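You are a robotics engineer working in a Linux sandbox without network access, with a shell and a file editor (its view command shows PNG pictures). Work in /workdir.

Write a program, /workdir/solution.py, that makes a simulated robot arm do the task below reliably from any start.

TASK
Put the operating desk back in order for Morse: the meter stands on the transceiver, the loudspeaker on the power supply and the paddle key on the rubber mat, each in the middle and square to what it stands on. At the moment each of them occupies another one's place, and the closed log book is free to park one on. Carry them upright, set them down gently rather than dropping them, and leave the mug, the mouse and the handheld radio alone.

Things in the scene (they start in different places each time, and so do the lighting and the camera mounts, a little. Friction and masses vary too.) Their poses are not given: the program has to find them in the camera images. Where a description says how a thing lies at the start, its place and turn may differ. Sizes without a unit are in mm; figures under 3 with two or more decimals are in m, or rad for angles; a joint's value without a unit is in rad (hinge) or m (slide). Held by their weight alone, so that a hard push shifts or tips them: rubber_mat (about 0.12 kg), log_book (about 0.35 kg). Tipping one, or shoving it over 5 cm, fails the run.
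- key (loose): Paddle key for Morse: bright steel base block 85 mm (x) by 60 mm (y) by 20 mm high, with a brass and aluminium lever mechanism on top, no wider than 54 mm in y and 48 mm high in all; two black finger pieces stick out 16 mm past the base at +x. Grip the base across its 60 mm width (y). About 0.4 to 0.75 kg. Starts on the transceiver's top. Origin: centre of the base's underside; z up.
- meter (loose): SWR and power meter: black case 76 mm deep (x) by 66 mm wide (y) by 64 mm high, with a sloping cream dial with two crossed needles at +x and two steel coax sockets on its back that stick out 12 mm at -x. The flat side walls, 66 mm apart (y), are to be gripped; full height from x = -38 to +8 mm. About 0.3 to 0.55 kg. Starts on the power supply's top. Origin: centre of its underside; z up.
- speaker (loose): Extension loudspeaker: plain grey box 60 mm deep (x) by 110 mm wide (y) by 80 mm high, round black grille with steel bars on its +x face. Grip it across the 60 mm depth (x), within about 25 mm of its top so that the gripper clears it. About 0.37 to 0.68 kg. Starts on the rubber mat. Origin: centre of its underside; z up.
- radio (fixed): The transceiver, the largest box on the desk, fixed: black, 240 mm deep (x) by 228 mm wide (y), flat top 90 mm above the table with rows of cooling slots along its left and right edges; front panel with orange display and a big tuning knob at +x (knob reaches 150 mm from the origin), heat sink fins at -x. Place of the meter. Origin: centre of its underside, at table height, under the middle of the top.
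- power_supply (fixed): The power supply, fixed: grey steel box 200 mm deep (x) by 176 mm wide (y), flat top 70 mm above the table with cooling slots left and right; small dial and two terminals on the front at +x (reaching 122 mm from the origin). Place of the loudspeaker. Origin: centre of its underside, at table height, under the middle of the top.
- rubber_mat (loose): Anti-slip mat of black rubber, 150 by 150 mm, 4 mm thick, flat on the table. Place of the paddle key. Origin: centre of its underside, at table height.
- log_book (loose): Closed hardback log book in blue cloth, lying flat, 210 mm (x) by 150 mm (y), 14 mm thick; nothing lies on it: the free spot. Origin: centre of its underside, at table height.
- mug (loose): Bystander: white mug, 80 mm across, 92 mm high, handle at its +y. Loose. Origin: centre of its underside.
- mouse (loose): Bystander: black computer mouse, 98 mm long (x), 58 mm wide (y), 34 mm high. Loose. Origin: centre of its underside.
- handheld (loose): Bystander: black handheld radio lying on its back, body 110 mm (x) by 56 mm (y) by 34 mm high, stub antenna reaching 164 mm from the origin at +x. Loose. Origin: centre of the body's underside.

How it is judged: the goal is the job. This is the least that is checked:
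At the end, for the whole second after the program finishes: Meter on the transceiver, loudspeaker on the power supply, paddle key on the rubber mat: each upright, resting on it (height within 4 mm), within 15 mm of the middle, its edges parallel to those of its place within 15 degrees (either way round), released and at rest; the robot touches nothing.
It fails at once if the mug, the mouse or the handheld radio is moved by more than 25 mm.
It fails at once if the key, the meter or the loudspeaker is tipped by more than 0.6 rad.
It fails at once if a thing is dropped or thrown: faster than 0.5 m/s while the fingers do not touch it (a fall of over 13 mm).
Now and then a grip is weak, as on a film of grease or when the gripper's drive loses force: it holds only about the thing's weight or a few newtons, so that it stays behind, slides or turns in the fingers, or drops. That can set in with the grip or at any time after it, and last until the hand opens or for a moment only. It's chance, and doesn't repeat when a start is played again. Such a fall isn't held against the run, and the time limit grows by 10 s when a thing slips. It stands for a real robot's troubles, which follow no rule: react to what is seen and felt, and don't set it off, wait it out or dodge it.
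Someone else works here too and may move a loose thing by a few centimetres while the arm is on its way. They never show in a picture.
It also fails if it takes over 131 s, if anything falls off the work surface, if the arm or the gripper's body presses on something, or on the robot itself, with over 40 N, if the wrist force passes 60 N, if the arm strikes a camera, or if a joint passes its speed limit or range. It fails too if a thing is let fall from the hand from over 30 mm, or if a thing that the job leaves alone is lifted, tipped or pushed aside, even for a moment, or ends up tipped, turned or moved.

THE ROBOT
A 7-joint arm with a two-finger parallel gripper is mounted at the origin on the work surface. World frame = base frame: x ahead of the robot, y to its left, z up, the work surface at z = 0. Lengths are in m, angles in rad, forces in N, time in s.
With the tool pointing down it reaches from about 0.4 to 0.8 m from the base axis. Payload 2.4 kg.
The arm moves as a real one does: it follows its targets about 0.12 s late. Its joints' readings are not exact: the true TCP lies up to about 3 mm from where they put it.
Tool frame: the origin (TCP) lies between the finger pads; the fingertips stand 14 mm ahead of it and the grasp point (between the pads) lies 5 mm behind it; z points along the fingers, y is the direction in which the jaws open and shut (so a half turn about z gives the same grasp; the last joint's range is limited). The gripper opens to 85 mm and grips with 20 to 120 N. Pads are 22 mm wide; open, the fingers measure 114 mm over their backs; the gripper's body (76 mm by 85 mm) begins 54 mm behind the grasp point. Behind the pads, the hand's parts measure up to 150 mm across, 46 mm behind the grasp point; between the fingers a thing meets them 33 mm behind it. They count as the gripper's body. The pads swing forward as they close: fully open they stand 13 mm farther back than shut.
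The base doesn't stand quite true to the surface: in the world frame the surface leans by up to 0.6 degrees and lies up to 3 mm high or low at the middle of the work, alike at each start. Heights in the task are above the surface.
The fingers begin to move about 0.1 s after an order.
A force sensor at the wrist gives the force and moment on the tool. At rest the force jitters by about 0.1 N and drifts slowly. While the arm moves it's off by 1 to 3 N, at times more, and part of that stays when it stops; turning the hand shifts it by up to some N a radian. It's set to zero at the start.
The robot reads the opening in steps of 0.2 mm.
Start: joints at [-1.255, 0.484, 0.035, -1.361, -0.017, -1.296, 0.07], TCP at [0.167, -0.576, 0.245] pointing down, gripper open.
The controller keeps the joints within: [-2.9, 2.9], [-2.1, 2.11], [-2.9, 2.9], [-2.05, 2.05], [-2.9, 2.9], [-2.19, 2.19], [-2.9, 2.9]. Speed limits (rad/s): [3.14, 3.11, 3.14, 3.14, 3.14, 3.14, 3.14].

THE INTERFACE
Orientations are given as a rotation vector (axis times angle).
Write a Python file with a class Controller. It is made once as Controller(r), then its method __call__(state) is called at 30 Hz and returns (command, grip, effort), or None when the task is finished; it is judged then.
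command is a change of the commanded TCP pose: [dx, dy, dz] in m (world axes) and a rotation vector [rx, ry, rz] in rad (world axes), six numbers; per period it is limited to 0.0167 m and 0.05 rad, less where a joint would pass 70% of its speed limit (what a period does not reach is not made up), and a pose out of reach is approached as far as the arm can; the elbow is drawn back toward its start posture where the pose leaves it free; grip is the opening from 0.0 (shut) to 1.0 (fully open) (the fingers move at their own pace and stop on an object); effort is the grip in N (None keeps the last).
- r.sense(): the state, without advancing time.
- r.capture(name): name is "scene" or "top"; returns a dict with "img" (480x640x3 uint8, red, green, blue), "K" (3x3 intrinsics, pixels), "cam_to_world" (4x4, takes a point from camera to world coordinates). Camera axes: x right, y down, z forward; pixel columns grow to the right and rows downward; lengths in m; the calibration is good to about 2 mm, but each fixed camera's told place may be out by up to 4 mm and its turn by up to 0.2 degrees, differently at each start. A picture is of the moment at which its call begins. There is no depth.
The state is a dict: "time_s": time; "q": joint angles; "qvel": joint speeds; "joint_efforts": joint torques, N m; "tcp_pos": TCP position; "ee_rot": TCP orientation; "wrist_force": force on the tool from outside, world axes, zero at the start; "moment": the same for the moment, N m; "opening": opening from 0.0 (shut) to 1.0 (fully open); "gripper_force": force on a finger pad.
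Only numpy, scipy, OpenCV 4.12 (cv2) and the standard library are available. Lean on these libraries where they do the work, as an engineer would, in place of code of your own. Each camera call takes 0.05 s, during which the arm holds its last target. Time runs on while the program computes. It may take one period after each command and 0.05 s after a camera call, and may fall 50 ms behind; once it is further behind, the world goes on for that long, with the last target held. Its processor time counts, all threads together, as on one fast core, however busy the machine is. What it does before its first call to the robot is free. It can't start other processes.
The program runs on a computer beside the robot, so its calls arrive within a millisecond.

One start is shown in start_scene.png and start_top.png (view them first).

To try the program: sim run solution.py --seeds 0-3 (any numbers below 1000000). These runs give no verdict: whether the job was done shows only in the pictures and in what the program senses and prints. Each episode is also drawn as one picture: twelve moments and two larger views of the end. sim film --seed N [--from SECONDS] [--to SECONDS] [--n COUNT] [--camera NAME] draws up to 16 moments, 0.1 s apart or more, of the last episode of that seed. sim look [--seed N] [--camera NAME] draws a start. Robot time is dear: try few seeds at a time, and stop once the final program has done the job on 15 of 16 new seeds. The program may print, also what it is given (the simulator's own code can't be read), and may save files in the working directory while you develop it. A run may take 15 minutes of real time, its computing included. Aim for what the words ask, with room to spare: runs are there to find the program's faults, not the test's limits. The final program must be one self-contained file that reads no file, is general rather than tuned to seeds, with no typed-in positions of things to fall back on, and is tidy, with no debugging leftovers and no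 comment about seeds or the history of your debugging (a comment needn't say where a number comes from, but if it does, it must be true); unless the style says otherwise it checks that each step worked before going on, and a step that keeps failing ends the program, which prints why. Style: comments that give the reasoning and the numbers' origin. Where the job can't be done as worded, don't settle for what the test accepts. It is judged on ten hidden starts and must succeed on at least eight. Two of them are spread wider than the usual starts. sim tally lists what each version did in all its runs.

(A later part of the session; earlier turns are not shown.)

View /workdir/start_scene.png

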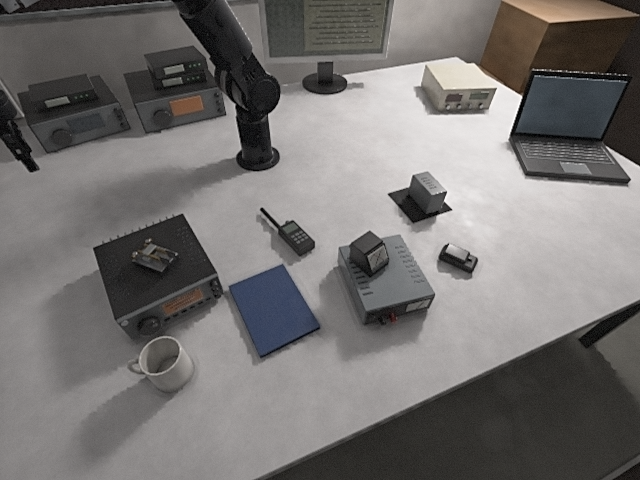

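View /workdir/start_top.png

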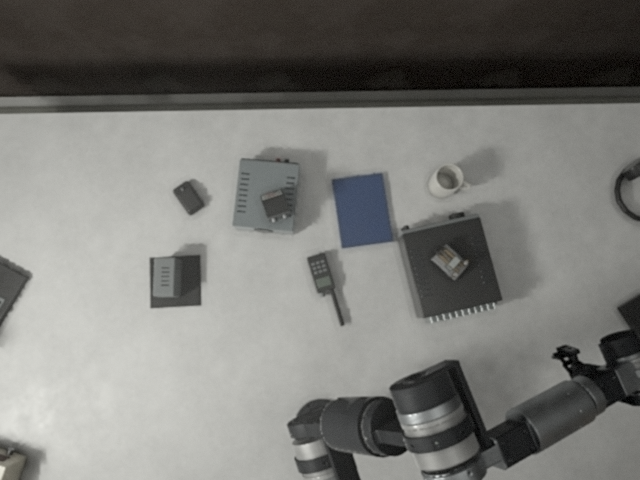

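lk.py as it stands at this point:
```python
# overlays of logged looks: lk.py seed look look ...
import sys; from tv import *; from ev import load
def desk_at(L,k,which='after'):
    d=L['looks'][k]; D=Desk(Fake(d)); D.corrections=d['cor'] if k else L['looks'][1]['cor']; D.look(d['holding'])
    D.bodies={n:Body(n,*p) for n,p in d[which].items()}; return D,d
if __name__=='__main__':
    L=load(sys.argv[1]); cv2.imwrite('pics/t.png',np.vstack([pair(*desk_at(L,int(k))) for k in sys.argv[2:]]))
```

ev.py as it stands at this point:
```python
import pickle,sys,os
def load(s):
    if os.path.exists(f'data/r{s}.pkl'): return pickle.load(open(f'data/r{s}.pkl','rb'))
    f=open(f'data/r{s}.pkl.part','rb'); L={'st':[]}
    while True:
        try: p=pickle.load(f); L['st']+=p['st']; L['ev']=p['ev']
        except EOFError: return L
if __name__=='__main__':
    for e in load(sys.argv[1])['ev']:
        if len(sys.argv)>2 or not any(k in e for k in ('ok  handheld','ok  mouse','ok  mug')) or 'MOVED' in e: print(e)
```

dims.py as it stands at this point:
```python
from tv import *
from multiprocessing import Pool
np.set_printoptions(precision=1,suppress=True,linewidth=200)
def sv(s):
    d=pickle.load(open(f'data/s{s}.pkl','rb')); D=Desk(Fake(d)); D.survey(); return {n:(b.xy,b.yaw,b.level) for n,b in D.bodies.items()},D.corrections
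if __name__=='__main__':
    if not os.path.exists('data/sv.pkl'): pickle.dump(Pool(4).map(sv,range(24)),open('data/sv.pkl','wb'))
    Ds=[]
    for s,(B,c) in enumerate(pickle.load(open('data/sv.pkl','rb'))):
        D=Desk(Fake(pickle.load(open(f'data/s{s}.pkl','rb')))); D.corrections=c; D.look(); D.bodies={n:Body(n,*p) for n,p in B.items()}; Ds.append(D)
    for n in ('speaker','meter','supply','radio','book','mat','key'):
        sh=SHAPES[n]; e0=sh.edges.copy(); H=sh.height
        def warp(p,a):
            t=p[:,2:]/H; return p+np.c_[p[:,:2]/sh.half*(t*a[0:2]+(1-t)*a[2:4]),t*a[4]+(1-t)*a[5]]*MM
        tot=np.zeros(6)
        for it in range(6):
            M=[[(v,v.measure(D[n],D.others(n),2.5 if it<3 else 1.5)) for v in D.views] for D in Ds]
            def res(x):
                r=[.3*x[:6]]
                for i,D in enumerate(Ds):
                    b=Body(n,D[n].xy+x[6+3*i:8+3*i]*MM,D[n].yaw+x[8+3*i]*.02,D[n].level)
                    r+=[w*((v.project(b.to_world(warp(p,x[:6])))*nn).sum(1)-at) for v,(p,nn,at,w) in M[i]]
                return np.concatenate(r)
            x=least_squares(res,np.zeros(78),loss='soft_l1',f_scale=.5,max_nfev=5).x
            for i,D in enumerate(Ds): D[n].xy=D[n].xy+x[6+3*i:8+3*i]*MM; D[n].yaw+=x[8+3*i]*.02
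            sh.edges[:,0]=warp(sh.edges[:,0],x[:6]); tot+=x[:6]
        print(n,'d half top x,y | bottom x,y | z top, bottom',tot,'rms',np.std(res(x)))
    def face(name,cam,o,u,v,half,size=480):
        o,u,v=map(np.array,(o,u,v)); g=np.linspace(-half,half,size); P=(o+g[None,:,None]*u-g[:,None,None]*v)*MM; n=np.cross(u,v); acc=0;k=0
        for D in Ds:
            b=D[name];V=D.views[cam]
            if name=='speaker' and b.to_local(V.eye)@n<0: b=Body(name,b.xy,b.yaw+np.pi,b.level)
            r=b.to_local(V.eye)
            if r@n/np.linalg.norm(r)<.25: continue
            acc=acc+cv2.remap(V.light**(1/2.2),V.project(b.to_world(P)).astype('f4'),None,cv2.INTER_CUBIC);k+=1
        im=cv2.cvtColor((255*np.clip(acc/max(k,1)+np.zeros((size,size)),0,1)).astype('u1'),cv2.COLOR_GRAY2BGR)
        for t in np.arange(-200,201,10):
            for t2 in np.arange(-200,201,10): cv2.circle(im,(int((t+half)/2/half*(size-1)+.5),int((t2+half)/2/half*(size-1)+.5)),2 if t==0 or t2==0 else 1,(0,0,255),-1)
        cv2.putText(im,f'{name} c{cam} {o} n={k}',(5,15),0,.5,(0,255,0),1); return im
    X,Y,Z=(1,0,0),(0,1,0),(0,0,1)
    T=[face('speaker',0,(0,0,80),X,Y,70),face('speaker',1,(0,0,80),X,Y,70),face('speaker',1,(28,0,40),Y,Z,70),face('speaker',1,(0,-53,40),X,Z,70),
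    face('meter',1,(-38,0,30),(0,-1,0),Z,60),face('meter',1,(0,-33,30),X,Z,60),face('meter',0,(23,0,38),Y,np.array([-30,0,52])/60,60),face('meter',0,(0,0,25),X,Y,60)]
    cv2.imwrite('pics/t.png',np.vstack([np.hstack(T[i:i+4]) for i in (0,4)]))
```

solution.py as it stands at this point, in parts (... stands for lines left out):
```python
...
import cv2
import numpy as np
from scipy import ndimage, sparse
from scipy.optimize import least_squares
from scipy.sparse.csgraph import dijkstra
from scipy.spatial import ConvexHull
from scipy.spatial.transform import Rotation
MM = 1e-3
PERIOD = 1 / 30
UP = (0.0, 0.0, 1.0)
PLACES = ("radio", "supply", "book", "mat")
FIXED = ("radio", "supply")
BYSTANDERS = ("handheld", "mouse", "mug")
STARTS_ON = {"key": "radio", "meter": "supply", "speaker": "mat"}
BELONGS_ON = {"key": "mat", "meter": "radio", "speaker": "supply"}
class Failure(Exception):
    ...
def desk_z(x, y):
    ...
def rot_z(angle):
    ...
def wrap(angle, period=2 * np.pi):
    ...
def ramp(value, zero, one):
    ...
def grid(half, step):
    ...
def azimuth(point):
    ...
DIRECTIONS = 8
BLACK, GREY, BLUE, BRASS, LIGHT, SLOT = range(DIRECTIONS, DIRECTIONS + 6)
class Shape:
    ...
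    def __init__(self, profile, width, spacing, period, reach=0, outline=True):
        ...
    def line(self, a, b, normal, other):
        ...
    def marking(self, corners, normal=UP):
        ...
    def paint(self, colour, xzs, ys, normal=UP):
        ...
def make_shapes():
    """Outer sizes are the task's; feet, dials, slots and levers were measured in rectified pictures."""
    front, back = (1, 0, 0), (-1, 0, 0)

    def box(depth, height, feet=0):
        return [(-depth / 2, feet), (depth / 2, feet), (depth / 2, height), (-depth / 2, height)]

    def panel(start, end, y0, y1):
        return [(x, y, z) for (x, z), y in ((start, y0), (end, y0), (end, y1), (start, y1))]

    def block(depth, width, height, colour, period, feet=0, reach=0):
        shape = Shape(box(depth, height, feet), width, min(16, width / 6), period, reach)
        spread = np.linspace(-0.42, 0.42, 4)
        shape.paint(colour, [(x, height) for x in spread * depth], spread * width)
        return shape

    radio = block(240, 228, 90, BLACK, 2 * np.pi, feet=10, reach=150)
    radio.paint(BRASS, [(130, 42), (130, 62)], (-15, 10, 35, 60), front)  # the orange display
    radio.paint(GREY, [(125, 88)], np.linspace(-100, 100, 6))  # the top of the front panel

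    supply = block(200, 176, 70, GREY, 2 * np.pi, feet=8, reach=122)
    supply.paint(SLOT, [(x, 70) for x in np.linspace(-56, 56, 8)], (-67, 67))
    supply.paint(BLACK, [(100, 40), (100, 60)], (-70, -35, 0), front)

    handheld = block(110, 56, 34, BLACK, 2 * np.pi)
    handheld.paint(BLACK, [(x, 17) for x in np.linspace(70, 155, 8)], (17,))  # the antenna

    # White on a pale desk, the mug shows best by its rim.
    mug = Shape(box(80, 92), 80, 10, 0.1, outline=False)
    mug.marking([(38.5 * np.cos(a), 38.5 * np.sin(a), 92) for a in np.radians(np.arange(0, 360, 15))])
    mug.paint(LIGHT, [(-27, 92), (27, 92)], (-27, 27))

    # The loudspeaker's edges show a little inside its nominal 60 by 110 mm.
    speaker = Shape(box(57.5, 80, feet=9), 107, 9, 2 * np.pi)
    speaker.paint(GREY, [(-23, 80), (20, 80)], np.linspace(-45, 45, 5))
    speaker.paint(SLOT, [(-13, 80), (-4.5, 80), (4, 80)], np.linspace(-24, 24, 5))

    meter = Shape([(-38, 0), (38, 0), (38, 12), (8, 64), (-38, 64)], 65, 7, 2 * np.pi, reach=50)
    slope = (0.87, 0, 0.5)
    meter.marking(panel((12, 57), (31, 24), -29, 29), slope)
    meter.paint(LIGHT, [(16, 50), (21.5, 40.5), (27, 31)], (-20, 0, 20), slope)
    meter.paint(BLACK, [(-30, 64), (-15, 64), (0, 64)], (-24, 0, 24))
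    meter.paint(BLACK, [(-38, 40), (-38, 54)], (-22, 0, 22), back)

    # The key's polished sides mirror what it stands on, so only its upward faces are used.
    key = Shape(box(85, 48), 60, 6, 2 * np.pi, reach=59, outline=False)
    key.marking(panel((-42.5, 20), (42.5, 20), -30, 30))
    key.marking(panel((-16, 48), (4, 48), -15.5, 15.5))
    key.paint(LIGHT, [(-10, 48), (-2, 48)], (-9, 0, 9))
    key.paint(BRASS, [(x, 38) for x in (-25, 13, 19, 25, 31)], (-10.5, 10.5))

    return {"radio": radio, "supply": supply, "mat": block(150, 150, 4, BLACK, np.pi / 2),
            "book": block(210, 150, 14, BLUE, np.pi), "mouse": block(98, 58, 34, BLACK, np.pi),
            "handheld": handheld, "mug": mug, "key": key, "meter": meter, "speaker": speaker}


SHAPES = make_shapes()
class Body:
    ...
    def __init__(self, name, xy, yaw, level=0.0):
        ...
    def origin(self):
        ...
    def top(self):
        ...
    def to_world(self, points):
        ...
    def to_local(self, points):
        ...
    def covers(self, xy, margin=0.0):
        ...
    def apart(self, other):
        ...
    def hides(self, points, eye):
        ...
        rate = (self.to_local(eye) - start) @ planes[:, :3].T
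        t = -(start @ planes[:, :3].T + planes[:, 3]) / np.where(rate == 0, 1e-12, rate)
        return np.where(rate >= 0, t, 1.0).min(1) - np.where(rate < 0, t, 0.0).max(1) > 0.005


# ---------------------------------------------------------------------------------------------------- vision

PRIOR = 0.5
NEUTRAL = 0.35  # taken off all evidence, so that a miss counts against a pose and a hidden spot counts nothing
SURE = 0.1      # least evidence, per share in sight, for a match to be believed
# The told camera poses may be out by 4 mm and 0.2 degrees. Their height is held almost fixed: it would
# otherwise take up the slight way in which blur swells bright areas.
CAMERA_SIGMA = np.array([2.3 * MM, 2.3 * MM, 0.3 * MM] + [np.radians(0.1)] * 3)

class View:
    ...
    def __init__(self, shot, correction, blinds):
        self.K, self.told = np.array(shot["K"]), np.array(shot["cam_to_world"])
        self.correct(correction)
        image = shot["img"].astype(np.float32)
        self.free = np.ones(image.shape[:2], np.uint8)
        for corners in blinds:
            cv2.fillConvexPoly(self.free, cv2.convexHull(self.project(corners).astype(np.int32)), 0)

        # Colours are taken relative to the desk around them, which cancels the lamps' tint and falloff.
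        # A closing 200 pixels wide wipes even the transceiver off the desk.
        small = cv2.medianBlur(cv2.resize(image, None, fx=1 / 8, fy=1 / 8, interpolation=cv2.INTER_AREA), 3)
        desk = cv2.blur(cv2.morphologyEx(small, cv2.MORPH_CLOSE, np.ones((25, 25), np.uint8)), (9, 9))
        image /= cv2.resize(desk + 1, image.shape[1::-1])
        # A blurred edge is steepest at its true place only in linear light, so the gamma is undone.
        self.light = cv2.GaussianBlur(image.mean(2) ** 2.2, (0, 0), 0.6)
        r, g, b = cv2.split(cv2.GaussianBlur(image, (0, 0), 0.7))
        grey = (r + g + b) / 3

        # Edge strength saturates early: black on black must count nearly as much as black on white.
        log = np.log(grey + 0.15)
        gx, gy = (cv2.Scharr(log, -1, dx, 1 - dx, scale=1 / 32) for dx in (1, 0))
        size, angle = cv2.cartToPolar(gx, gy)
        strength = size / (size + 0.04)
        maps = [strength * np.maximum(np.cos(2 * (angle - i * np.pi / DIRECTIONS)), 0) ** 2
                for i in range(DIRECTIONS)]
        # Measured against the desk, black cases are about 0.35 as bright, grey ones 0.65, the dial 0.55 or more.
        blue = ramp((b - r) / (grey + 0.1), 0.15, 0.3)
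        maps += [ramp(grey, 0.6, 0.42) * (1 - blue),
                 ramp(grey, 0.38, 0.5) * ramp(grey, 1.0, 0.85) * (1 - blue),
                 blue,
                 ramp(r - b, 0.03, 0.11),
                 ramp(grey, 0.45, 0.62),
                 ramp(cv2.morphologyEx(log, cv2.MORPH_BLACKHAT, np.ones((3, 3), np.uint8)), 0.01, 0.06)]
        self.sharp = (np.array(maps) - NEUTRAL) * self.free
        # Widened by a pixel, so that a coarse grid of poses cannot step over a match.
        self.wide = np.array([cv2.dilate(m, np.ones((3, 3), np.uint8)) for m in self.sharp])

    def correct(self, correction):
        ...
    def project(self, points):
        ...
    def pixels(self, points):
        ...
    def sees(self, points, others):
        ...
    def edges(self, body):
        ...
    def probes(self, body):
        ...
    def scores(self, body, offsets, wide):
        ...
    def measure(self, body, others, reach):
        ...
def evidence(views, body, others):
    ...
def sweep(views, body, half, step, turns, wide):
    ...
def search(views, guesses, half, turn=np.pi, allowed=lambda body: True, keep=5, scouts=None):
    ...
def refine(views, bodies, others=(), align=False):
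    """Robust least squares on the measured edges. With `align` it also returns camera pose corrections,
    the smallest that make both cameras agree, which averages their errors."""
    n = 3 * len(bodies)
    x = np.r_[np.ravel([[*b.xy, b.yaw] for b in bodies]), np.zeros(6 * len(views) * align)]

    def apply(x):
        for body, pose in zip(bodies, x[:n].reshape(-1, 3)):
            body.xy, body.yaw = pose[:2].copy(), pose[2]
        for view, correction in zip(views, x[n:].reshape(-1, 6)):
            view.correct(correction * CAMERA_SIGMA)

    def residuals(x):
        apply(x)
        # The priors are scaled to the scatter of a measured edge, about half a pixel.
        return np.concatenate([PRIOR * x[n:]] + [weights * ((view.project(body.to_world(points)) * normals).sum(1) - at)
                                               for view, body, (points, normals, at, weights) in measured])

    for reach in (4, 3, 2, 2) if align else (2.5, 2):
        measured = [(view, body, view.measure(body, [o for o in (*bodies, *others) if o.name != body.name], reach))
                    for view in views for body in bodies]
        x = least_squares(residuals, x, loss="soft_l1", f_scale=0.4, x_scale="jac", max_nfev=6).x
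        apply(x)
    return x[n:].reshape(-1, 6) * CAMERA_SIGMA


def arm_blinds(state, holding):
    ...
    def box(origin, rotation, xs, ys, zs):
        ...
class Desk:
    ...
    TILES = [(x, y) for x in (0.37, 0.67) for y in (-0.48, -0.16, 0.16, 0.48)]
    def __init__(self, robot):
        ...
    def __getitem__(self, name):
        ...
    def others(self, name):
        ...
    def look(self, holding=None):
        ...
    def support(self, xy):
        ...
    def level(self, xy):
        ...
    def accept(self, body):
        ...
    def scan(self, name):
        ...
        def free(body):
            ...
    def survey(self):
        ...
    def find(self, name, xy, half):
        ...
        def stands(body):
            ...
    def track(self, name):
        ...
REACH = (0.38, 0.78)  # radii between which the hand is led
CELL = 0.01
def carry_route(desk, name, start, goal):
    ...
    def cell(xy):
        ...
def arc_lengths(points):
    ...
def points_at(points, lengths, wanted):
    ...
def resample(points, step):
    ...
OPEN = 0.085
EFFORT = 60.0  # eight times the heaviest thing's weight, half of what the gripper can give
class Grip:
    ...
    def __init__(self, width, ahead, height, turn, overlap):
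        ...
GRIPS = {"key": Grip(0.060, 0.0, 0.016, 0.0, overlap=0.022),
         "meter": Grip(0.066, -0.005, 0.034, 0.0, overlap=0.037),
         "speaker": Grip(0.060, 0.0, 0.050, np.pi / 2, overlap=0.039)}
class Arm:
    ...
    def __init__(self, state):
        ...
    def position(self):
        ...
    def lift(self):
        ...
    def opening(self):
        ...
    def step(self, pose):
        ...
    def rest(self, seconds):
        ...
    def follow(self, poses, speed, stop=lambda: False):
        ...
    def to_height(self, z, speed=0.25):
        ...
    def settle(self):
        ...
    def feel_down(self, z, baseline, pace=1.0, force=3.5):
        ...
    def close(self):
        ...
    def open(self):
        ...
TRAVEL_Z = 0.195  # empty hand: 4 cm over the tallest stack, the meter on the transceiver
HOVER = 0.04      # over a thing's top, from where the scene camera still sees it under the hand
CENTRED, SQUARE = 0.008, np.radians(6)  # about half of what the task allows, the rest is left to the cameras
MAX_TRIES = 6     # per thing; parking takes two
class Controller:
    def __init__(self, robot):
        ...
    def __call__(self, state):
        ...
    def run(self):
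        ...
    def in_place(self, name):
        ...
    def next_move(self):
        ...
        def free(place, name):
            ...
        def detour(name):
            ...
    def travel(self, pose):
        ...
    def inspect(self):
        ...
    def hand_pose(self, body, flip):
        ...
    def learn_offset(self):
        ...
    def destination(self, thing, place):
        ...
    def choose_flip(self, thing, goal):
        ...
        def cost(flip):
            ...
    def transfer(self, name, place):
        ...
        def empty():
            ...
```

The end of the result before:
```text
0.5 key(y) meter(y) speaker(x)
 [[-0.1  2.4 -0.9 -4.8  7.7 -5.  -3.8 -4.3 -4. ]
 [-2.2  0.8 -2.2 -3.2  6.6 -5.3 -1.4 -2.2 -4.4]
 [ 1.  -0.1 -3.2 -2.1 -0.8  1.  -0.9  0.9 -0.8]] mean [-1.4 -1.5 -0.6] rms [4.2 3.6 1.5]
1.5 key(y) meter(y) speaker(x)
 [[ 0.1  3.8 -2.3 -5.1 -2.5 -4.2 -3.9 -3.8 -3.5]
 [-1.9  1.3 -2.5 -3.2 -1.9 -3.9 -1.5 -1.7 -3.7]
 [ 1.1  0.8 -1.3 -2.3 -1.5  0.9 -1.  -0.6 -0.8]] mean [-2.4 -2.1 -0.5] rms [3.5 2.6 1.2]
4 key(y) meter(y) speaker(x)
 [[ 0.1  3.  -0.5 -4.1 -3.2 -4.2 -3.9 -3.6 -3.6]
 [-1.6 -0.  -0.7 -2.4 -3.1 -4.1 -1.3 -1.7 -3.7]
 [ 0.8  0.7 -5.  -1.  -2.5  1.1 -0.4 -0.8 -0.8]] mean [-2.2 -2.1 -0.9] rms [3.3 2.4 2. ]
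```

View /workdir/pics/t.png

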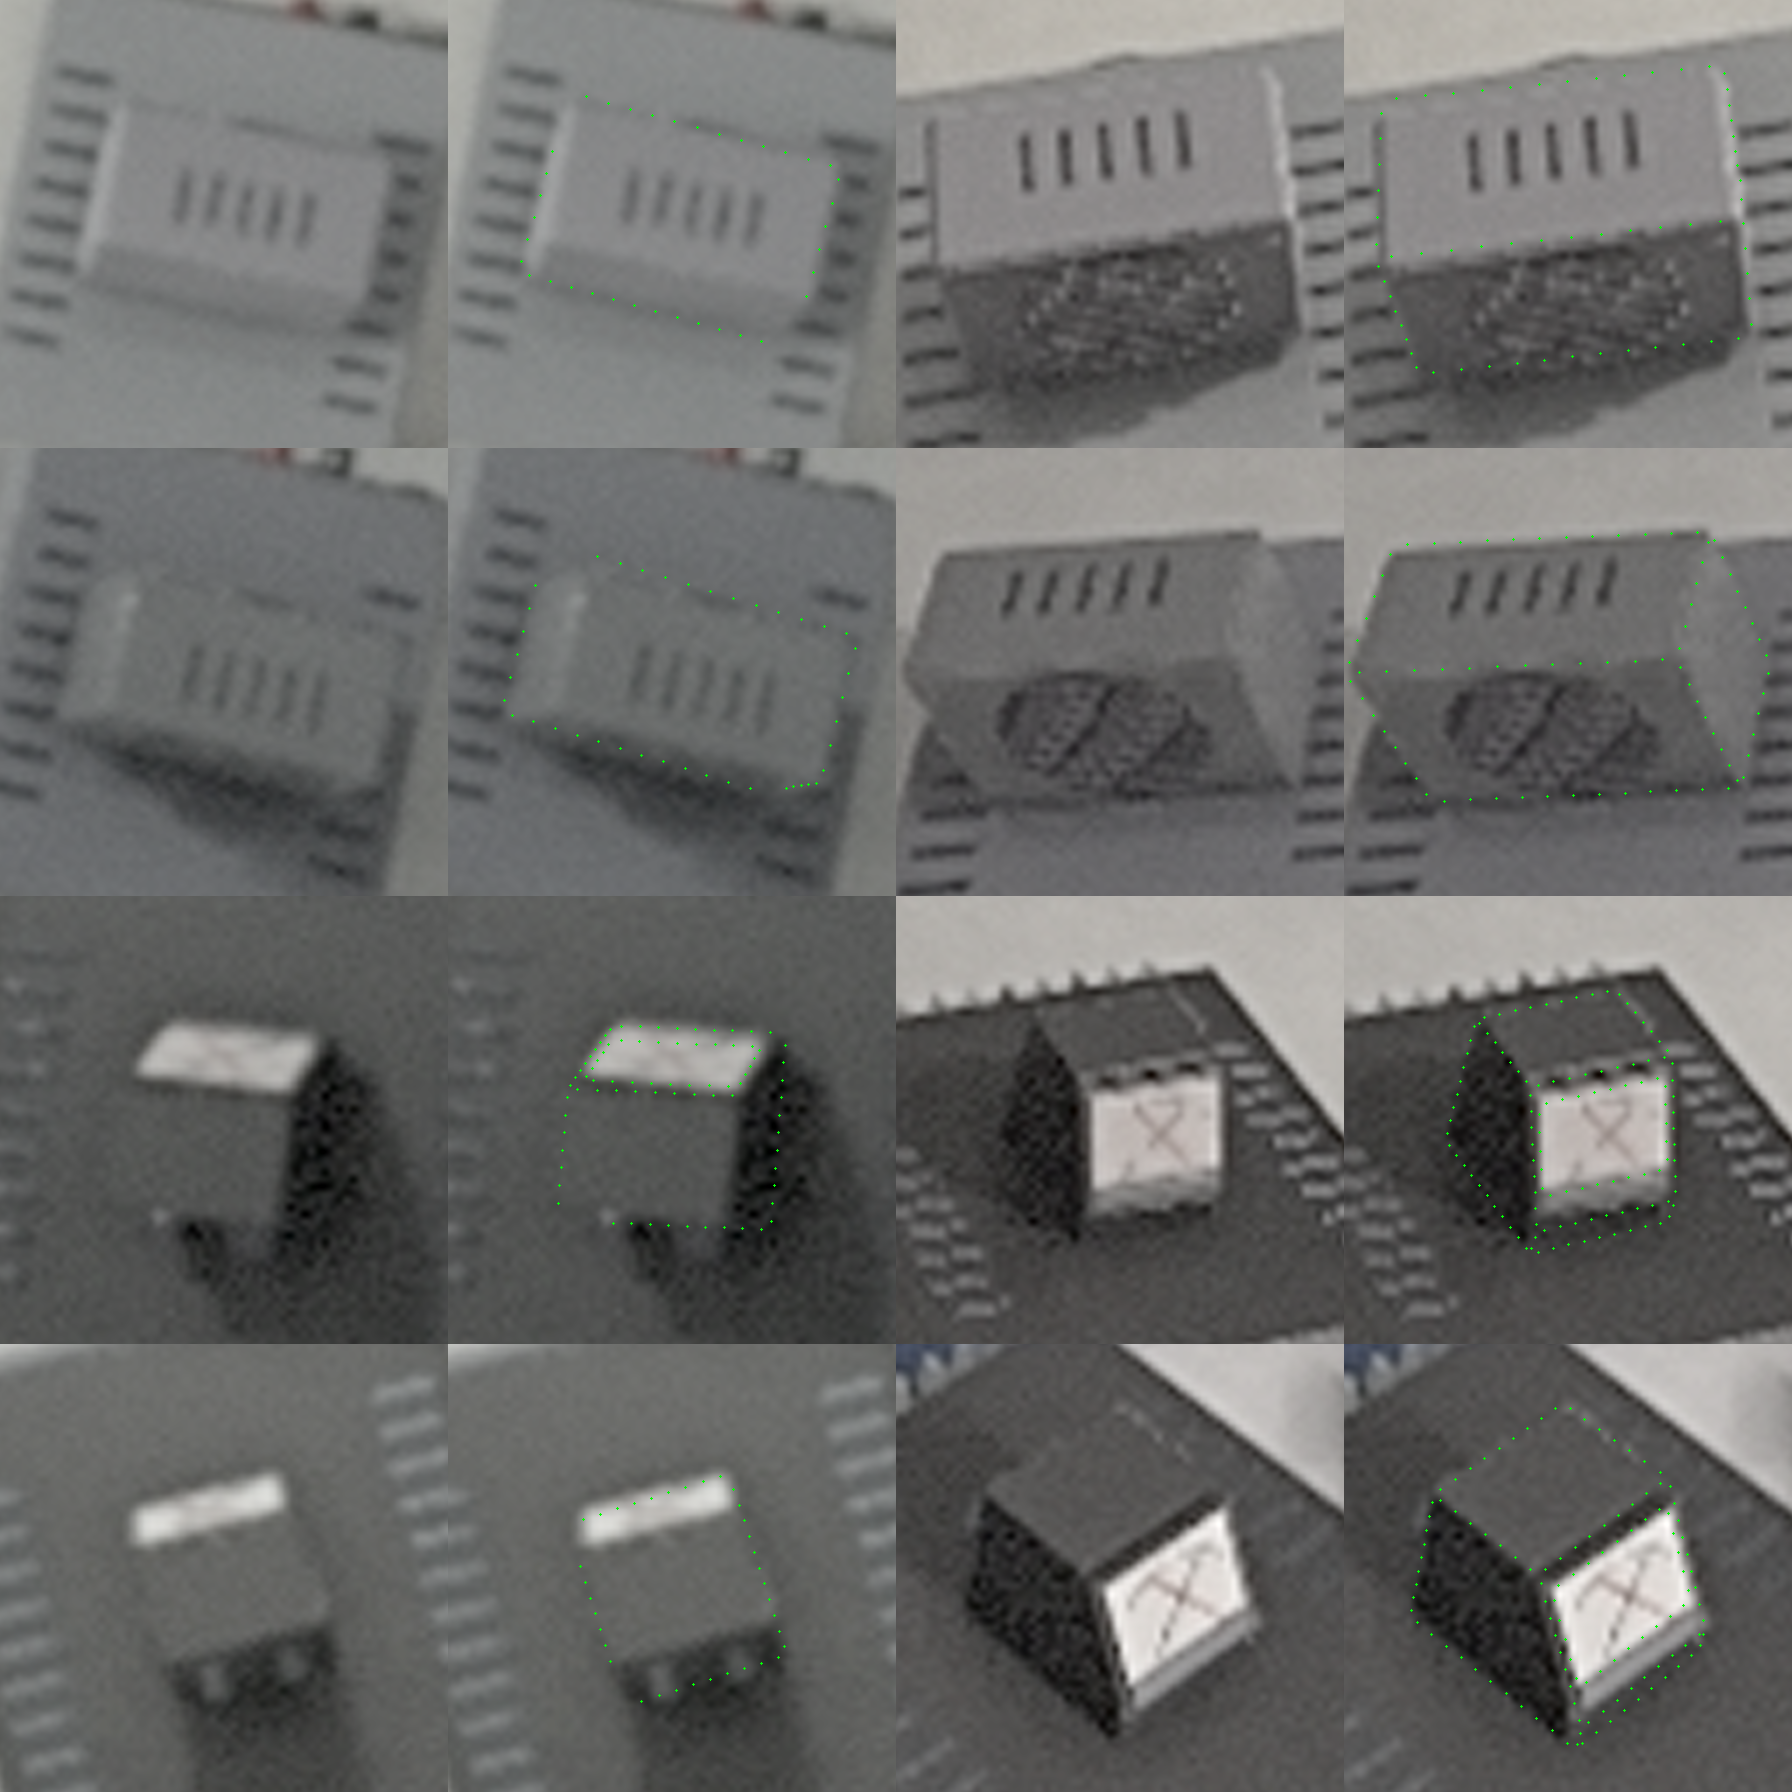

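```bash
cd /workdir; sed -i 's/^PRIOR = 0.5/PRIOR = 1.5/' solution.py; cat > bench.py <<'E'
from lk import *; import solution as S, glob, re
from multiprocessing import Pool
np.set_printoptions(precision=1,suppress=True,linewidth=200)
def one(s):
    L=load(s); rng=np.random.default_rng(int(s)); out=[]
    if 'looks' not in L or len(L['looks'])<3: return out
    D0=Desk(Fake(L['looks'][0])); D0.survey(); rel=[]
    for e in L['ev']:
        if 'transfer' in e:
            t=float(e.split()[0]); st=min(L['st'],key=lambda x:abs(x[0]['time_s']-t+.6))[0]; rel.append((t,e.split("'")[1],st if 'None' in e else None))
    ref={}
    for k,d in enumerate(L['looks']):
        if k==0 or d['holding']: continue
        D=Desk(Fake(d)); D.corrections=D0.corrections; D.look(); D.bodies={n:Body(n,*p) for n,p in d['after'].items()}
        for n in BELONGS_ON:
            b=D[n]; b.level=D.level(b.xy); last=[r for r in rel if r[1]==n and r[0]<d['t']]
            if evidence(D.views,b,D.others(n))[1]<.4: continue
            D.bodies[n]=Body(n,b.xy+rng.uniform(-.035,.035,2),b.yaw+rng.uniform(-.3,.3),b.level)
            got=search(D.views,[D[n]],.06,turn=.5,keep=3); refine(D.views,[got],D.others(n)); q,sh=evidence(D.views,got,D.others(n)); D.bodies[n]=b
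            ye=np.nan
            if last and last[-1][2]: ye=np.degrees(wrap(got.yaw+GRIPS[n].turn-azimuth(Rotation.from_rotvec(last[-1][2]['ee_rot']).apply((1,0,0))),np.pi))
            sup=D.support(b.xy); out.append((n,sup.name if sup else 'desk',sh>1.5,q,ye,s,k,len(last),got.xy,np.linalg.norm(got.xy-b.xy)))
    return out
if __name__=='__main__':
    R=sum(Pool(4).map(one,sorted(re.findall(r'r(\d+)\.pkl\b(?!\.)',' '.join(glob.glob('data/r*.pkl'))))),[])
    for key in sorted({r[:3] for r in R}):
        r=[x for x in R if x[:3]==key]; q=np.array([x[3] for x in r]); y=np.array([x[4] for x in r]); y=y[~np.isnan(y)]
        sc=[np.linalg.norm(x[8]-np.median([z[8] for z in R if z[0]==x[0] and z[5]==x[5] and z[7]==x[7]],0))*1e3 for x in r]
        print('%-30s n %3d q min %.2f med %.2f'%(key,len(r),q.min(),np.median(q)),'yaw rms %.1f max %.1f'%((np.sqrt((y**2).mean()),np.abs(y).max()) if len(y) else (0,0)),'pos scatter rms %.1f max %.1f'%(np.sqrt(np.mean(np.square(sc))),max(sc)),[(x[5],x[6]) for x in r if x[9]>.008])
E
python3 bench.py; cp solution.py sol_a.py
python3 - <<'E'
s=open('solution.py').read()
s=s.replace("size / (size + 0.04)","size / (size + 0.028)").replace("if align else (2.5, 2):","if align else (2.5, 2, 1.5, 1.5):")
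s=s.replace('''    speaker.paint(GREY''','''    for y in np.linspace(-24, 24, 5):
        speaker.marking(panel((-17, 80), (8, 80), y - 2.4, y + 2.4))
    speaker.paint(GREY''')
open('solution.py','w').write(s)
E
echo; python3 bench.py
```

```text
('key', 'book', np.False_)     n   3 q min 0.19 med 0.25 yaw rms 0.5 max 0.8 pos scatter rms 0.6 max 1.0 []
('key', 'book', np.True_)      n   6 q min 0.20 med 0.21 yaw rms 0.6 max 1.0 pos scatter rms 0.1 max 0.2 []
('key', 'mat', np.False_)      n   2 q min 0.06 med 0.19 yaw rms 0.8 max 1.1 pos scatter rms 1.0 max 1.4 [('4', 6)]
('key', 'mat', np.True_)       n  19 q min 0.20 med 0.30 yaw rms 0.6 max 1.2 pos scatter rms 0.1 max 0.3 [('4', 5), ('4', 8), ('4', 9)]
('key', 'radio', np.False_)    n  10 q min 0.17 med 0.32 yaw rms 0.0 max 0.0 pos scatter rms 0.4 max 0.6 [('4', 3)]
('key', 'radio', np.True_)     n   8 q min 0.26 med 0.30 yaw rms 0.0 max 0.0 pos scatter rms 0.2 max 0.4 [('4', 1)]
('meter', 'book', np.False_)   n   1 q min 0.18 med 0.18 yaw rms 1.0 max 1.0 pos scatter rms 1.9 max 1.9 []
('meter', 'book', np.True_)    n   2 q min 0.19 med 0.19 yaw rms 2.0 max 2.1 pos scatter rms 0.4 max 0.5 []
('meter', 'radio', np.True_)   n  21 q min 0.15 med 0.22 yaw rms 2.0 max 3.8 pos scatter rms 0.2 max 0.5 [('4', 6), ('4', 8), ('4', 9)]
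('meter', 'supply', np.False_) n   9 q min 0.15 med 0.34 yaw rms 0.0 max 0.0 pos scatter rms 1.1 max 1.7 [('4', 5)]
('meter', 'supply', np.True_)  n  15 q min 0.17 med 0.29 yaw rms 0.0 max 0.0 pos scatter rms 0.5 max 1.7 [('4', 1), ('4', 3)]
('speaker', 'book', np.False_) n   5 q min 0.11 med 0.19 yaw rms 0.9 max 1.5 pos scatter rms 1.4 max 2.1 []
('speaker', 'book', np.True_)  n  11 q min 0.16 med 0.26 yaw rms 0.6 max 1.5 pos scatter rms 0.2 max 0.4 [('4', 3), ('4', 5), ('4', 6)]
('speaker', 'mat', np.False_)  n  10 q min 0.23 med 0.30 yaw rms 0.0 max 0.0 pos scatter rms 0.6 max 1.6 [('4', 1)]
('speaker', 'mat', np.True_)   n   8 q min 0.26 med 0.33 yaw rms 0.0 max 0.0 pos scatter rms 0.2 max 0.5 []
('speaker', 'supply', np.True_) n  14 q min 0.12 med 0.20 yaw rms 1.6 max 3.5 pos scatter rms 0.2 max 0.6 [('4', 9)]

('key', 'book', np.False_)     n   3 q min 0.22 med 0.28 yaw rms 0.6 max 1.0 pos scatter rms 0.7 max 1.1 []
('key', 'book', np.True_)      n   6 q min 0.23 med 0.25 yaw rms 0.6 max 0.9 pos scatter rms 0.1 max 0.3 []
('key', 'mat', np.False_)      n   2 q min 0.07 med 0.19 yaw rms 0.6 max 0.6 pos scatter rms 1.1 max 1.3 [('4', 6)]
('key', 'mat', np.True_)       n  19 q min 0.20 med 0.31 yaw rms 0.7 max 1.8 pos scatter rms 0.2 max 0.8 [('4', 5), ('4', 8), ('4', 9)]
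('key', 'radio', np.False_)    n  10 q min 0.18 med 0.35 yaw rms 0.0 max 0.0 pos scatter rms 0.3 max 0.4 [('4', 3)]
('key', 'radio', np.True_)     n   8 q min 0.28 med 0.32 yaw rms 0.0 max 0.0 pos scatter rms 0.2 max 0.4 [('4', 1)]
('meter', 'book', np.False_)   n   1 q min 0.24 med 0.24 yaw rms 0.7 max 0.7 pos scatter rms 1.4 max 1.4 []
('meter', 'book', np.True_)    n   2 q min 0.23 med 0.24 yaw rms 1.5 max 1.5 pos scatter rms 0.3 max 0.4 []
('meter', 'radio', np.True_)   n  21 q min 0.17 med 0.24 yaw rms 2.1 max 4.1 pos scatter rms 0.4 max 1.5 [('4', 6), ('4', 8), ('4', 9)]
('meter', 'supply', np.False_) n   9 q min 0.15 med 0.36 yaw rms 0.0 max 0.0 pos scatter rms 0.9 max 1.5 [('4', 5)]
('meter', 'supply', np.True_)  n  15 q min 0.21 med 0.32 yaw rms 0.0 max 0.0 pos scatter rms 0.2 max 0.6 [('4', 1), ('4', 3)]
('speaker', 'book', np.False_) n   5 q min 0.09 med 0.21 yaw rms 1.0 max 1.4 pos scatter rms 0.8 max 0.8 [('4', 8)]
('speaker', 'book', np.True_)  n  11 q min 0.14 med 0.27 yaw rms 0.9 max 1.3 pos scatter rms 0.8 max 2.7 [('4', 3), ('4', 5), ('4', 6)]
('speaker', 'mat', np.False_)  n  10 q min 0.08 med 0.24 yaw rms 0.0 max 0.0 pos scatter rms 20.6 max 65.2 [('1', 4), ('4', 1)]
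('speaker', 'mat', np.True_)   n   8 q min 0.21 med 0.27 yaw rms 0.0 max 0.0 pos scatter rms 0.1 max 0.2 []
('speaker', 'supply', np.True_) n  14 q min 0.20 med 0.24 yaw rms 1.3 max 2.8 pos scatter rms 0.1 max 0.3 [('4', 9)]
```

```bash
cd /workdir; cp sol_a.py solution.py; sed -i 's|size / (size + 0.04)|size / (size + 0.03)|' solution.py; cat > trk.py <<'E'
from lk import *
import glob,re
np.set_printoptions(precision=2,suppress=True,linewidth=200)
for s in sys.argv[1:]:
    L=load(s); t=np.array([x[0]['time_s'] for x in L['st']]); P=np.array([x[0]['tcp_pos'] for x in L['st']]); C=np.array([x[1][:3] for x in L['st']]); Q=np.array([x[0]['q'] for x in L['st']])
    dev=np.array([np.linalg.norm(resample(C[max(0,i-12):i+1]+1e-9*np.arange(min(i,12)+1)[:,None],.001)-P[i],axis=1).min() for i in range(1,len(P))])
    tilt=np.array([np.arccos(-Rotation.from_rotvec(x[0]['ee_rot']).apply((0,0,1))[2]) for x in L['st']])
    print(s,'path dev max %.1f mm at %.1f'%(dev.max()*1e3,t[dev.argmax()]),'rmin %.3f rmax %.3f'%(np.hypot(*C.T[:2]).min(),np.hypot(*C.T[:2]).max()),'tilt %.3f'%tilt.max(),'|q|max',np.abs(Q).max(0))
E
python3 trk.py 0 1 2 3 4 5 6 7 8; python3 - <<'E'
import pickle,numpy as np
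from solution import *
g=[]
for B,c in pickle.load(open('data/sv.pkl','rb')):
    B={n:Body(n,*p) for n,p in B.items()}; r=[]
    for pl,yaw,half in (('mat',wrap(B['mat'].yaw,np.pi/2),(.02,.075)),('book',B['book'].yaw,(.02,.075)),('speaker',B['speaker'].yaw,(.057,.014))):
        pts=Body('key',B[pl].xy,yaw).to_world(np.array([(x,y,0) for x in (-half[0],half[0]) for y in (-half[1],half[1])]))
        r.append(min(np.linalg.norm(np.maximum(np.abs(B[o].to_local(pts)[:,:2])-B[o].shape.extent,0),axis=1).min() for o in ('radio','supply','mug')))
    g.append(r)
print((np.sort(g,0)[:5]*1e3).round())
E
```

```text
0 path dev max 3.0 mm at 44.0 rmin 0.380 rmax 0.688 tilt 0.011 |q|max [1.26 0.88 0.61 2.05 0.49 1.32 1.59]
1 path dev max 4.0 mm at 66.0 rmin 0.398 rmax 0.673 tilt 0.007 |q|max [1.26 0.74 0.49 2.04 0.3  1.3  1.45]
2 path dev max 3.4 mm at 61.6 rmin 0.400 rmax 0.697 tilt 0.009 |q|max [1.26 0.91 0.47 2.04 0.3  1.34 1.55]
3 path dev max 4.9 mm at 14.4 rmin 0.450 rmax 0.709 tilt 0.009 |q|max [1.27 0.83 0.23 1.97 0.12 1.36 2.29]
4 path dev max 4.1 mm at 17.1 rmin 0.417 rmax 0.705 tilt 0.008 |q|max [1.26 0.81 0.37 1.97 0.22 1.35 1.63]
5 path dev max 4.2 mm at 48.8 rmin 0.515 rmax 0.737 tilt 0.008 |q|max [1.26 0.92 0.47 1.8  0.29 1.33 1.6 ]
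6 path dev max 3.4 mm at 47.2 rmin 0.388 rmax 0.696 tilt 0.008 |q|max [1.29 0.79 0.54 2.04 0.25 1.33 2.27]
7 path dev max 3.5 mm at 31.4 rmin 0.398 rmax 0.708 tilt 0.009 |q|max [1.26 0.92 0.38 2.02 0.17 1.36 2.18]
8 path dev max 3.9 mm at 13.2 rmin 0.380 rmax 0.649 tilt 0.008 |q|max [1.27 0.75 0.52 2.04 0.23 1.3  2.3 ]
[[21. 36.  0.]
 [37. 36. 63.]
 [38. 41. 63.]
 [41. 42. 71.]
 [48. 51. 72.]]
```

```bash
cd /workdir; cat > tr.py <<'E'
import sys,numpy as np; from ev import load
np.set_printoptions(precision=2,suppress=True,linewidth=200)
for st,c,w in load(sys.argv[1])['st'][::int(sys.argv[4]) if len(sys.argv)>4 else 1]:
    if float(sys.argv[2])<st['time_s']<float(sys.argv[3]): print('%.2f z %.1f w %.1f op %.1f G %.1f'%(st['time_s'],st['tcp_pos'][2]*1e3,w*1e3,st['opening']*85,st['gripper_force']),st['wrist_force'],st['moment'])
E
python3 tr.py 3 12.9 14.5; echo; python3 tr.py 6 11.2 12.3; echo; python3 tr.py 2 45.5 47 3
```

```text
12.92 z 49.5 w 85.0 op 85.0 G 0.0 [ 0.01 -0.04 -0.1 ] [ 0.    0.02 -0.01]
12.95 z 49.6 w 0.0 op 85.0 G 0.0 [-0.03 -0.08 -0.21] [0.01 0.   0.  ]
12.98 z 49.6 w 0.0 op 85.0 G 0.0 [-0.04 -0.11 -0.16] [ 0.01  0.   -0.01]
13.02 z 49.5 w 0.0 op 85.0 G 0.0 [-0.07 -0.06 -0.13] [ 0.    0.01 -0.01]
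13.05 z 49.5 w 0.0 op 81.5 G 0.0 [-0.1  -0.11 -0.29] [0.01 0.01 0.01]
13.08 z 49.5 w 0.0 op 77.4 G 0.0 [-0.15 -0.1  -0.17] [-0.    0.01 -0.02]
13.12 z 49.4 w 0.0 op 72.8 G 0.0 [-0.29 -0.09 -0.25] [ 0.01  0.01 -0.  ]
13.15 z 49.4 w 0.0 op 68.3 G 0.0 [-0.04 -0.13 -0.26] [0.01 0.02 0.  ]
13.18 z 49.4 w 0.0 op 63.6 G 0.0 [-0.12 -0.09 -0.18] [ 0.    0.01 -0.01]
13.22 z 50.0 w 0.0 op 59.2 G 62.4 [ 2.29 -2.31 24.89] [-0.62  0.97 -0.51]
13.25 z 50.1 w 0.0 op 59.2 G 62.9 [0.   0.14 4.37] [ 0.06  0.18 -0.17]
13.28 z 50.1 w 0.0 op 59.2 G 63.8 [ 1.91 -1.43  1.8 ] [-0.24 -0.28 -0.09]
13.32 z 50.1 w 0.0 op 59.2 G 63.8 [ 1.52 -0.4   1.87] [-0.08 -0.18 -0.14]
13.35 z 50.1 w 0.0 op 59.2 G 63.8 [ 1.95 -0.45  3.28] [-0.09 -0.23 -0.16]
13.38 z 50.1 w 0.0 op 59.2 G 63.8 [ 2.55 -0.21  2.56] [-0.04 -0.39 -0.14]
13.42 z 50.1 w 0.0 op 59.1 G 65.9 [1.16 0.75 2.7 ] [ 0.14 -0.36 -0.02]
13.45 z 50.1 w 0.0 op 59.1 G 65.0 [ 2.47  0.4  -5.35] [ 0.13 -0.36 -0.01]
13.48 z 50.5 w 0.0 op 59.4 G 35.8 [ 0.26 -0.26 -4.64] [-0.02 -0.02 -0.04]
13.52 z 52.0 w 0.0 op 59.6 G 17.2 [ 2.11 -0.7  -3.63] [ 0.04 -0.5   0.01]
13.55 z 54.6 w 0.0 op 59.6 G 14.2 [ 0.26 -0.47 -3.38] [ 0.04 -0.28 -0.01]
13.58 z 58.1 w 0.0 op 59.6 G 12.4 [-0.38 -0.47 -3.4 ] [ 0.02 -0.12 -0.02]
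13.62 z 62.3 w 0.0 op 59.6 G 10.6 [-0.95 -1.06 -2.5 ] [-0.01  0.08  0.01]
13.65 z 66.7 w 0.0 op 59.6 G 9.0 [-1.13 -0.52 -1.62] [-0.04  0.31 -0.01]
13.68 z 71.1 w 0.0 op 59.6 G 7.7 [-2.18 -0.74 -1.08] [-0.06  0.42 -0.  ]
13.72 z 75.6 w 0.0 op 59.6 G 6.7 [-2.99 -0.92 -1.15] [-0.05  0.45 -0.02]
13.75 z 79.9 w 0.0 op 59.4 G 8.8 [-2.8  -1.29 -0.11] [-0.06  0.45 -0.  ]
13.78 z 84.2 w 0.0 op 59.4 G 11.5 [-2.09 -1.18 -0.19] [-0.05  0.37 -0.01]
13.82 z 88.3 w 0.0 op 59.2 G 12.5 [-1.31 -1.22 -1.18] [-0.03  0.31 -0.  ]
13.85 z 92.0 w 0.0 op 58.7 G 12.4 [-1.86 -1.22 -1.2 ] [-0.05  0.33 -0.01]
13.88 z 95.4 w 0.0 op 53.8 G 0.9 [-2.62 -1.28  0.59] [-0.06  0.39  0.  ]
13.92 z 98.0 w 0.0 op 48.9 G 0.8 [-1.37 -0.37  0.28] [-0.06  0.29 -0.01]
13.95 z 99.9 w 0.0 op 43.7 G 0.8 [-1.71 -0.24  0.67] [-0.04  0.31  0.  ]
13.98 z 101.0 w 0.0 op 38.6 G 0.7 [-1.64 -0.2   0.57] [-0.03  0.27 -0.  ]
14.02 z 101.3 w 0.0 op 33.3 G 0.7 [-1.37 -0.18  0.42] [-0.03  0.27  0.  ]
14.05 z 101.3 w 0.0 op 28.1 G 0.7 [-1.79 -0.21 -0.11] [-0.04  0.28 -0.01]
14.08 z 101.7 w 0.0 op 22.8 G 19.2 [-6.15 -1.25 26.26] [-0.19  0.78  0.  ]
14.12 z 102.5 w 0.0 op 19.9 G 30.8 [-7.28 -2.01 25.12] [-0.33  1.04  0.  ]
14.15 z 103.5 w 0.0 op 15.6 G 49.4 [-1.13 -2.31 26.73] [-0.47 -0.16  0.02]
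14.18 z 104.1 w 0.0 op 14.1 G 51.5 [-2.18 -3.84 24.78] [-0.68 -0.13  0.01]
14.22 z 104.4 w 0.0 op 13.8 G 50.4 [-2.34 -2.15 22.87] [-0.31  0.07  0.03]
14.25 z 104.5 w 0.0 op 13.8 G 50.1 [-2.14 -1.26 22.5 ] [-0.15  0.05  0.04]
14.28 z 104.5 w 0.0 op 13.8 G 49.9 [-1.9  -1.42 21.94] [-0.2   0.02  0.02]
14.32 z 104.5 w 0.0 op 13.8 G 49.9 [-1.91 -1.57 21.71] [-0.22  0.    0.03]
14.35 z 104.5 w 0.0 op 13.8 G 49.7 [-1.74 -1.53 21.29] [-0.19 -0.02  0.01]
14.38 z 104.5 w 0.0 op 13.8 G 49.6 [-1.76 -1.27 20.94] [-0.16 -0.03  0.01]
14.42 z 104.5 w 0.0 op 13.8 G 49.5 [-1.75 -1.2  20.6 ] [-0.14 -0.02  0.01]
14.45 z 104.5 w 0.0 op 13.8 G 49.3 [-1.72 -1.01 19.99] [-0.12 -0.03  0.02]
14.48 z 104.5 w 0.0 op 13.8 G 49.2 [-1.67 -1.07 19.89] [-0.12 -0.04  0.02]

11.22 z 108.2 w 0.0 op 77.4 G 0.0 [-2.05 -0.49  0.34] [-0.01  0.07 -0.04]
11.25 z 108.2 w 0.0 op 72.8 G 0.0 [-2.22 -0.54  0.15] [-0.02  0.08 -0.03]
11.28 z 108.1 w 0.0 op 68.3 G 0.0 [-2.29 -0.57  0.3 ] [-0.02  0.05 -0.03]
11.32 z 108.0 w 0.0 op 63.6 G 3.9 [-2.62  6.58  6.3 ] [ 1.6   0.06 -0.09]
11.35 z 108.2 w 0.0 op 58.9 G 33.7 [-5.88 -0.68 40.17] [ 0.57  0.71 -0.03]
11.38 z 108.5 w 0.0 op 58.1 G 71.5 [-3.57  1.38 16.48] [ 0.44  0.19 -0.05]
11.42 z 108.6 w 0.0 op 58.0 G 69.6 [-1.7   0.4   3.52] [ 0.3  -0.1  -0.06]
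11.45 z 108.6 w 0.0 op 58.0 G 69.5 [-1.72  0.16  4.34] [ 0.29 -0.01 -0.05]
11.48 z 108.6 w 0.0 op 58.0 G 69.5 [-1.71  0.08  2.43] [ 0.24 -0.02 -0.06]
11.52 z 108.6 w 0.0 op 58.0 G 69.3 [-1.52  0.14  2.  ] [ 0.22 -0.04 -0.05]
11.55 z 108.6 w 0.0 op 58.0 G 69.3 [-1.65  0.3   2.76] [ 0.28 -0.02 -0.05]
11.58 z 108.6 w 0.0 op 58.0 G 69.3 [-2.12  0.44  2.81] [ 0.31  0.09 -0.04]
11.62 z 108.4 w 0.0 op 59.1 G 24.2 [-1.85  0.71  1.09] [ 0.2  -0.01 -0.05]
11.65 z 108.4 w 0.0 op 59.4 G 14.7 [-1.98  0.35 -1.08] [ 0.14  0.02 -0.05]
11.68 z 108.6 w 0.0 op 59.4 G 14.2 [-1.33  0.14 -1.38] [ 0.1  -0.02 -0.04]
11.72 z 109.2 w 0.0 op 59.4 G 13.1 [-1.3   0.38 -1.65] [ 0.1  -0.   -0.06]
11.75 z 110.7 w 0.0 op 59.4 G 12.3 [-1.52  0.06 -1.77] [ 0.11  0.04 -0.05]
11.78 z 112.9 w 0.0 op 57.8 G 72.1 [-1.73 -0.56 -5.65] [-0.01  0.05 -0.03]
11.82 z 116.1 w 0.0 op 57.8 G 72.1 [-1.93 -0.46 -4.56] [-0.01  0.07 -0.04]
11.85 z 119.9 w 0.0 op 57.8 G 72.1 [-1.44 -0.53 -4.44] [ 0.01  0.08 -0.05]
11.88 z 124.2 w 0.0 op 57.8 G 72.2 [-2.37 -0.82 -3.59] [-0.01  0.07 -0.05]
11.92 z 128.4 w 0.0 op 57.8 G 72.2 [-1.36 -0.7  -3.43] [-0.02  0.06 -0.05]
11.95 z 132.3 w 0.0 op 57.8 G 72.2 [-2.28 -1.22 -3.53] [-0.    0.05 -0.05]
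11.98 z 135.4 w 0.0 op 57.8 G 72.2 [-2.38 -0.97 -2.55] [-0.02  0.06 -0.05]
12.02 z 137.5 w 0.0 op 57.8 G 72.2 [-2.17 -0.9  -2.71] [-0.04  0.03 -0.05]
12.05 z 138.6 w 0.0 op 57.8 G 72.2 [-2.72 -0.62 -3.81] [-0.01  0.12 -0.04]
12.08 z 139.3 w 0.0 op 57.8 G 72.2 [-1.41 -0.92 -3.16] [-0.06 -0.04 -0.04]
12.12 z 139.4 w 0.0 op 57.8 G 72.2 [-1.69 -1.09 -3.6 ] [-0.05  0.01 -0.05]
12.15 z 139.1 w 0.0 op 57.8 G 72.2 [-1.25 -0.91 -3.65] [-0.06 -0.02 -0.04]
12.18 z 138.6 w 0.0 op 57.8 G 72.2 [-0.97 -0.83 -4.2 ] [-0.06 -0.02 -0.04]
12.22 z 138.1 w 0.0 op 57.8 G 72.2 [-1.46 -0.81 -4.06] [-0.07  0.01 -0.05]
12.25 z 137.8 w 0.0 op 57.8 G 72.2 [-1.42 -1.99 -4.41] [-0.07  0.01 -0.04]
12.28 z 137.6 w 0.0 op 57.8 G 72.2 [-1.58 -1.65 -4.59] [-0.07  0.03 -0.05]

45.60 z 174.2 w 0.0 op 65.0 G 61.3 [-0.78  0.18 -4.91] [-0.03 -0.03  0.  ]
45.70 z 174.2 w 0.0 op 65.0 G 61.4 [ 0.68  0.57 -3.3 ] [-0.03 -0.05 -0.  ]
45.80 z 174.2 w 0.0 op 65.0 G 61.4 [-2.02  1.21 -4.16] [-0.04 -0.02  0.  ]
45.90 z 174.1 w 0.0 op 65.0 G 61.3 [-1.09 -0.29 -3.9 ] [-0.04  0.01  0.01]
46.00 z 173.2 w 0.0 op 65.0 G 61.3 [-0.56 -0.52 -3.75] [-0.07  0.06  0.  ]
46.10 z 172.4 w 0.0 op 65.2 G 61.3 [-0.96  0.55 -3.34] [-0.06  0.07 -0.  ]
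46.20 z 172.2 w 0.0 op 65.2 G 61.3 [-0.09  0.46 -3.99] [-0.06  0.05  0.  ]
46.30 z 172.1 w 0.0 op 65.2 G 61.3 [-0.65  0.01 -4.51] [-0.05  0.08 -0.  ]
46.40 z 172.1 w 0.0 op 65.2 G 61.3 [-0.49  0.85 -3.99] [-0.02  0.02 -0.01]
46.50 z 172.1 w 0.0 op 65.2 G 61.3 [ 0.04  0.68 -4.03] [-0.03 -0.01 -0.01]
46.60 z 171.8 w 0.0 op 65.2 G 61.3 [-0.03  0.72 -4.46] [ 0.01 -0.02 -0.  ]
46.70 z 171.8 w 0.0 op 65.2 G 61.3 [-0.08  0.84 -4.43] [-0.   -0.   -0.01]
46.80 z 171.9 w 0.0 op 65.2 G 61.3 [-0.19  0.71 -4.28] [-0.   -0.01 -0.01]
46.90 z 171.9 w 0.0 op 65.2 G 61.3 [ 0.1   0.71 -4.2 ] [-0.01 -0.02  0.  ]
```

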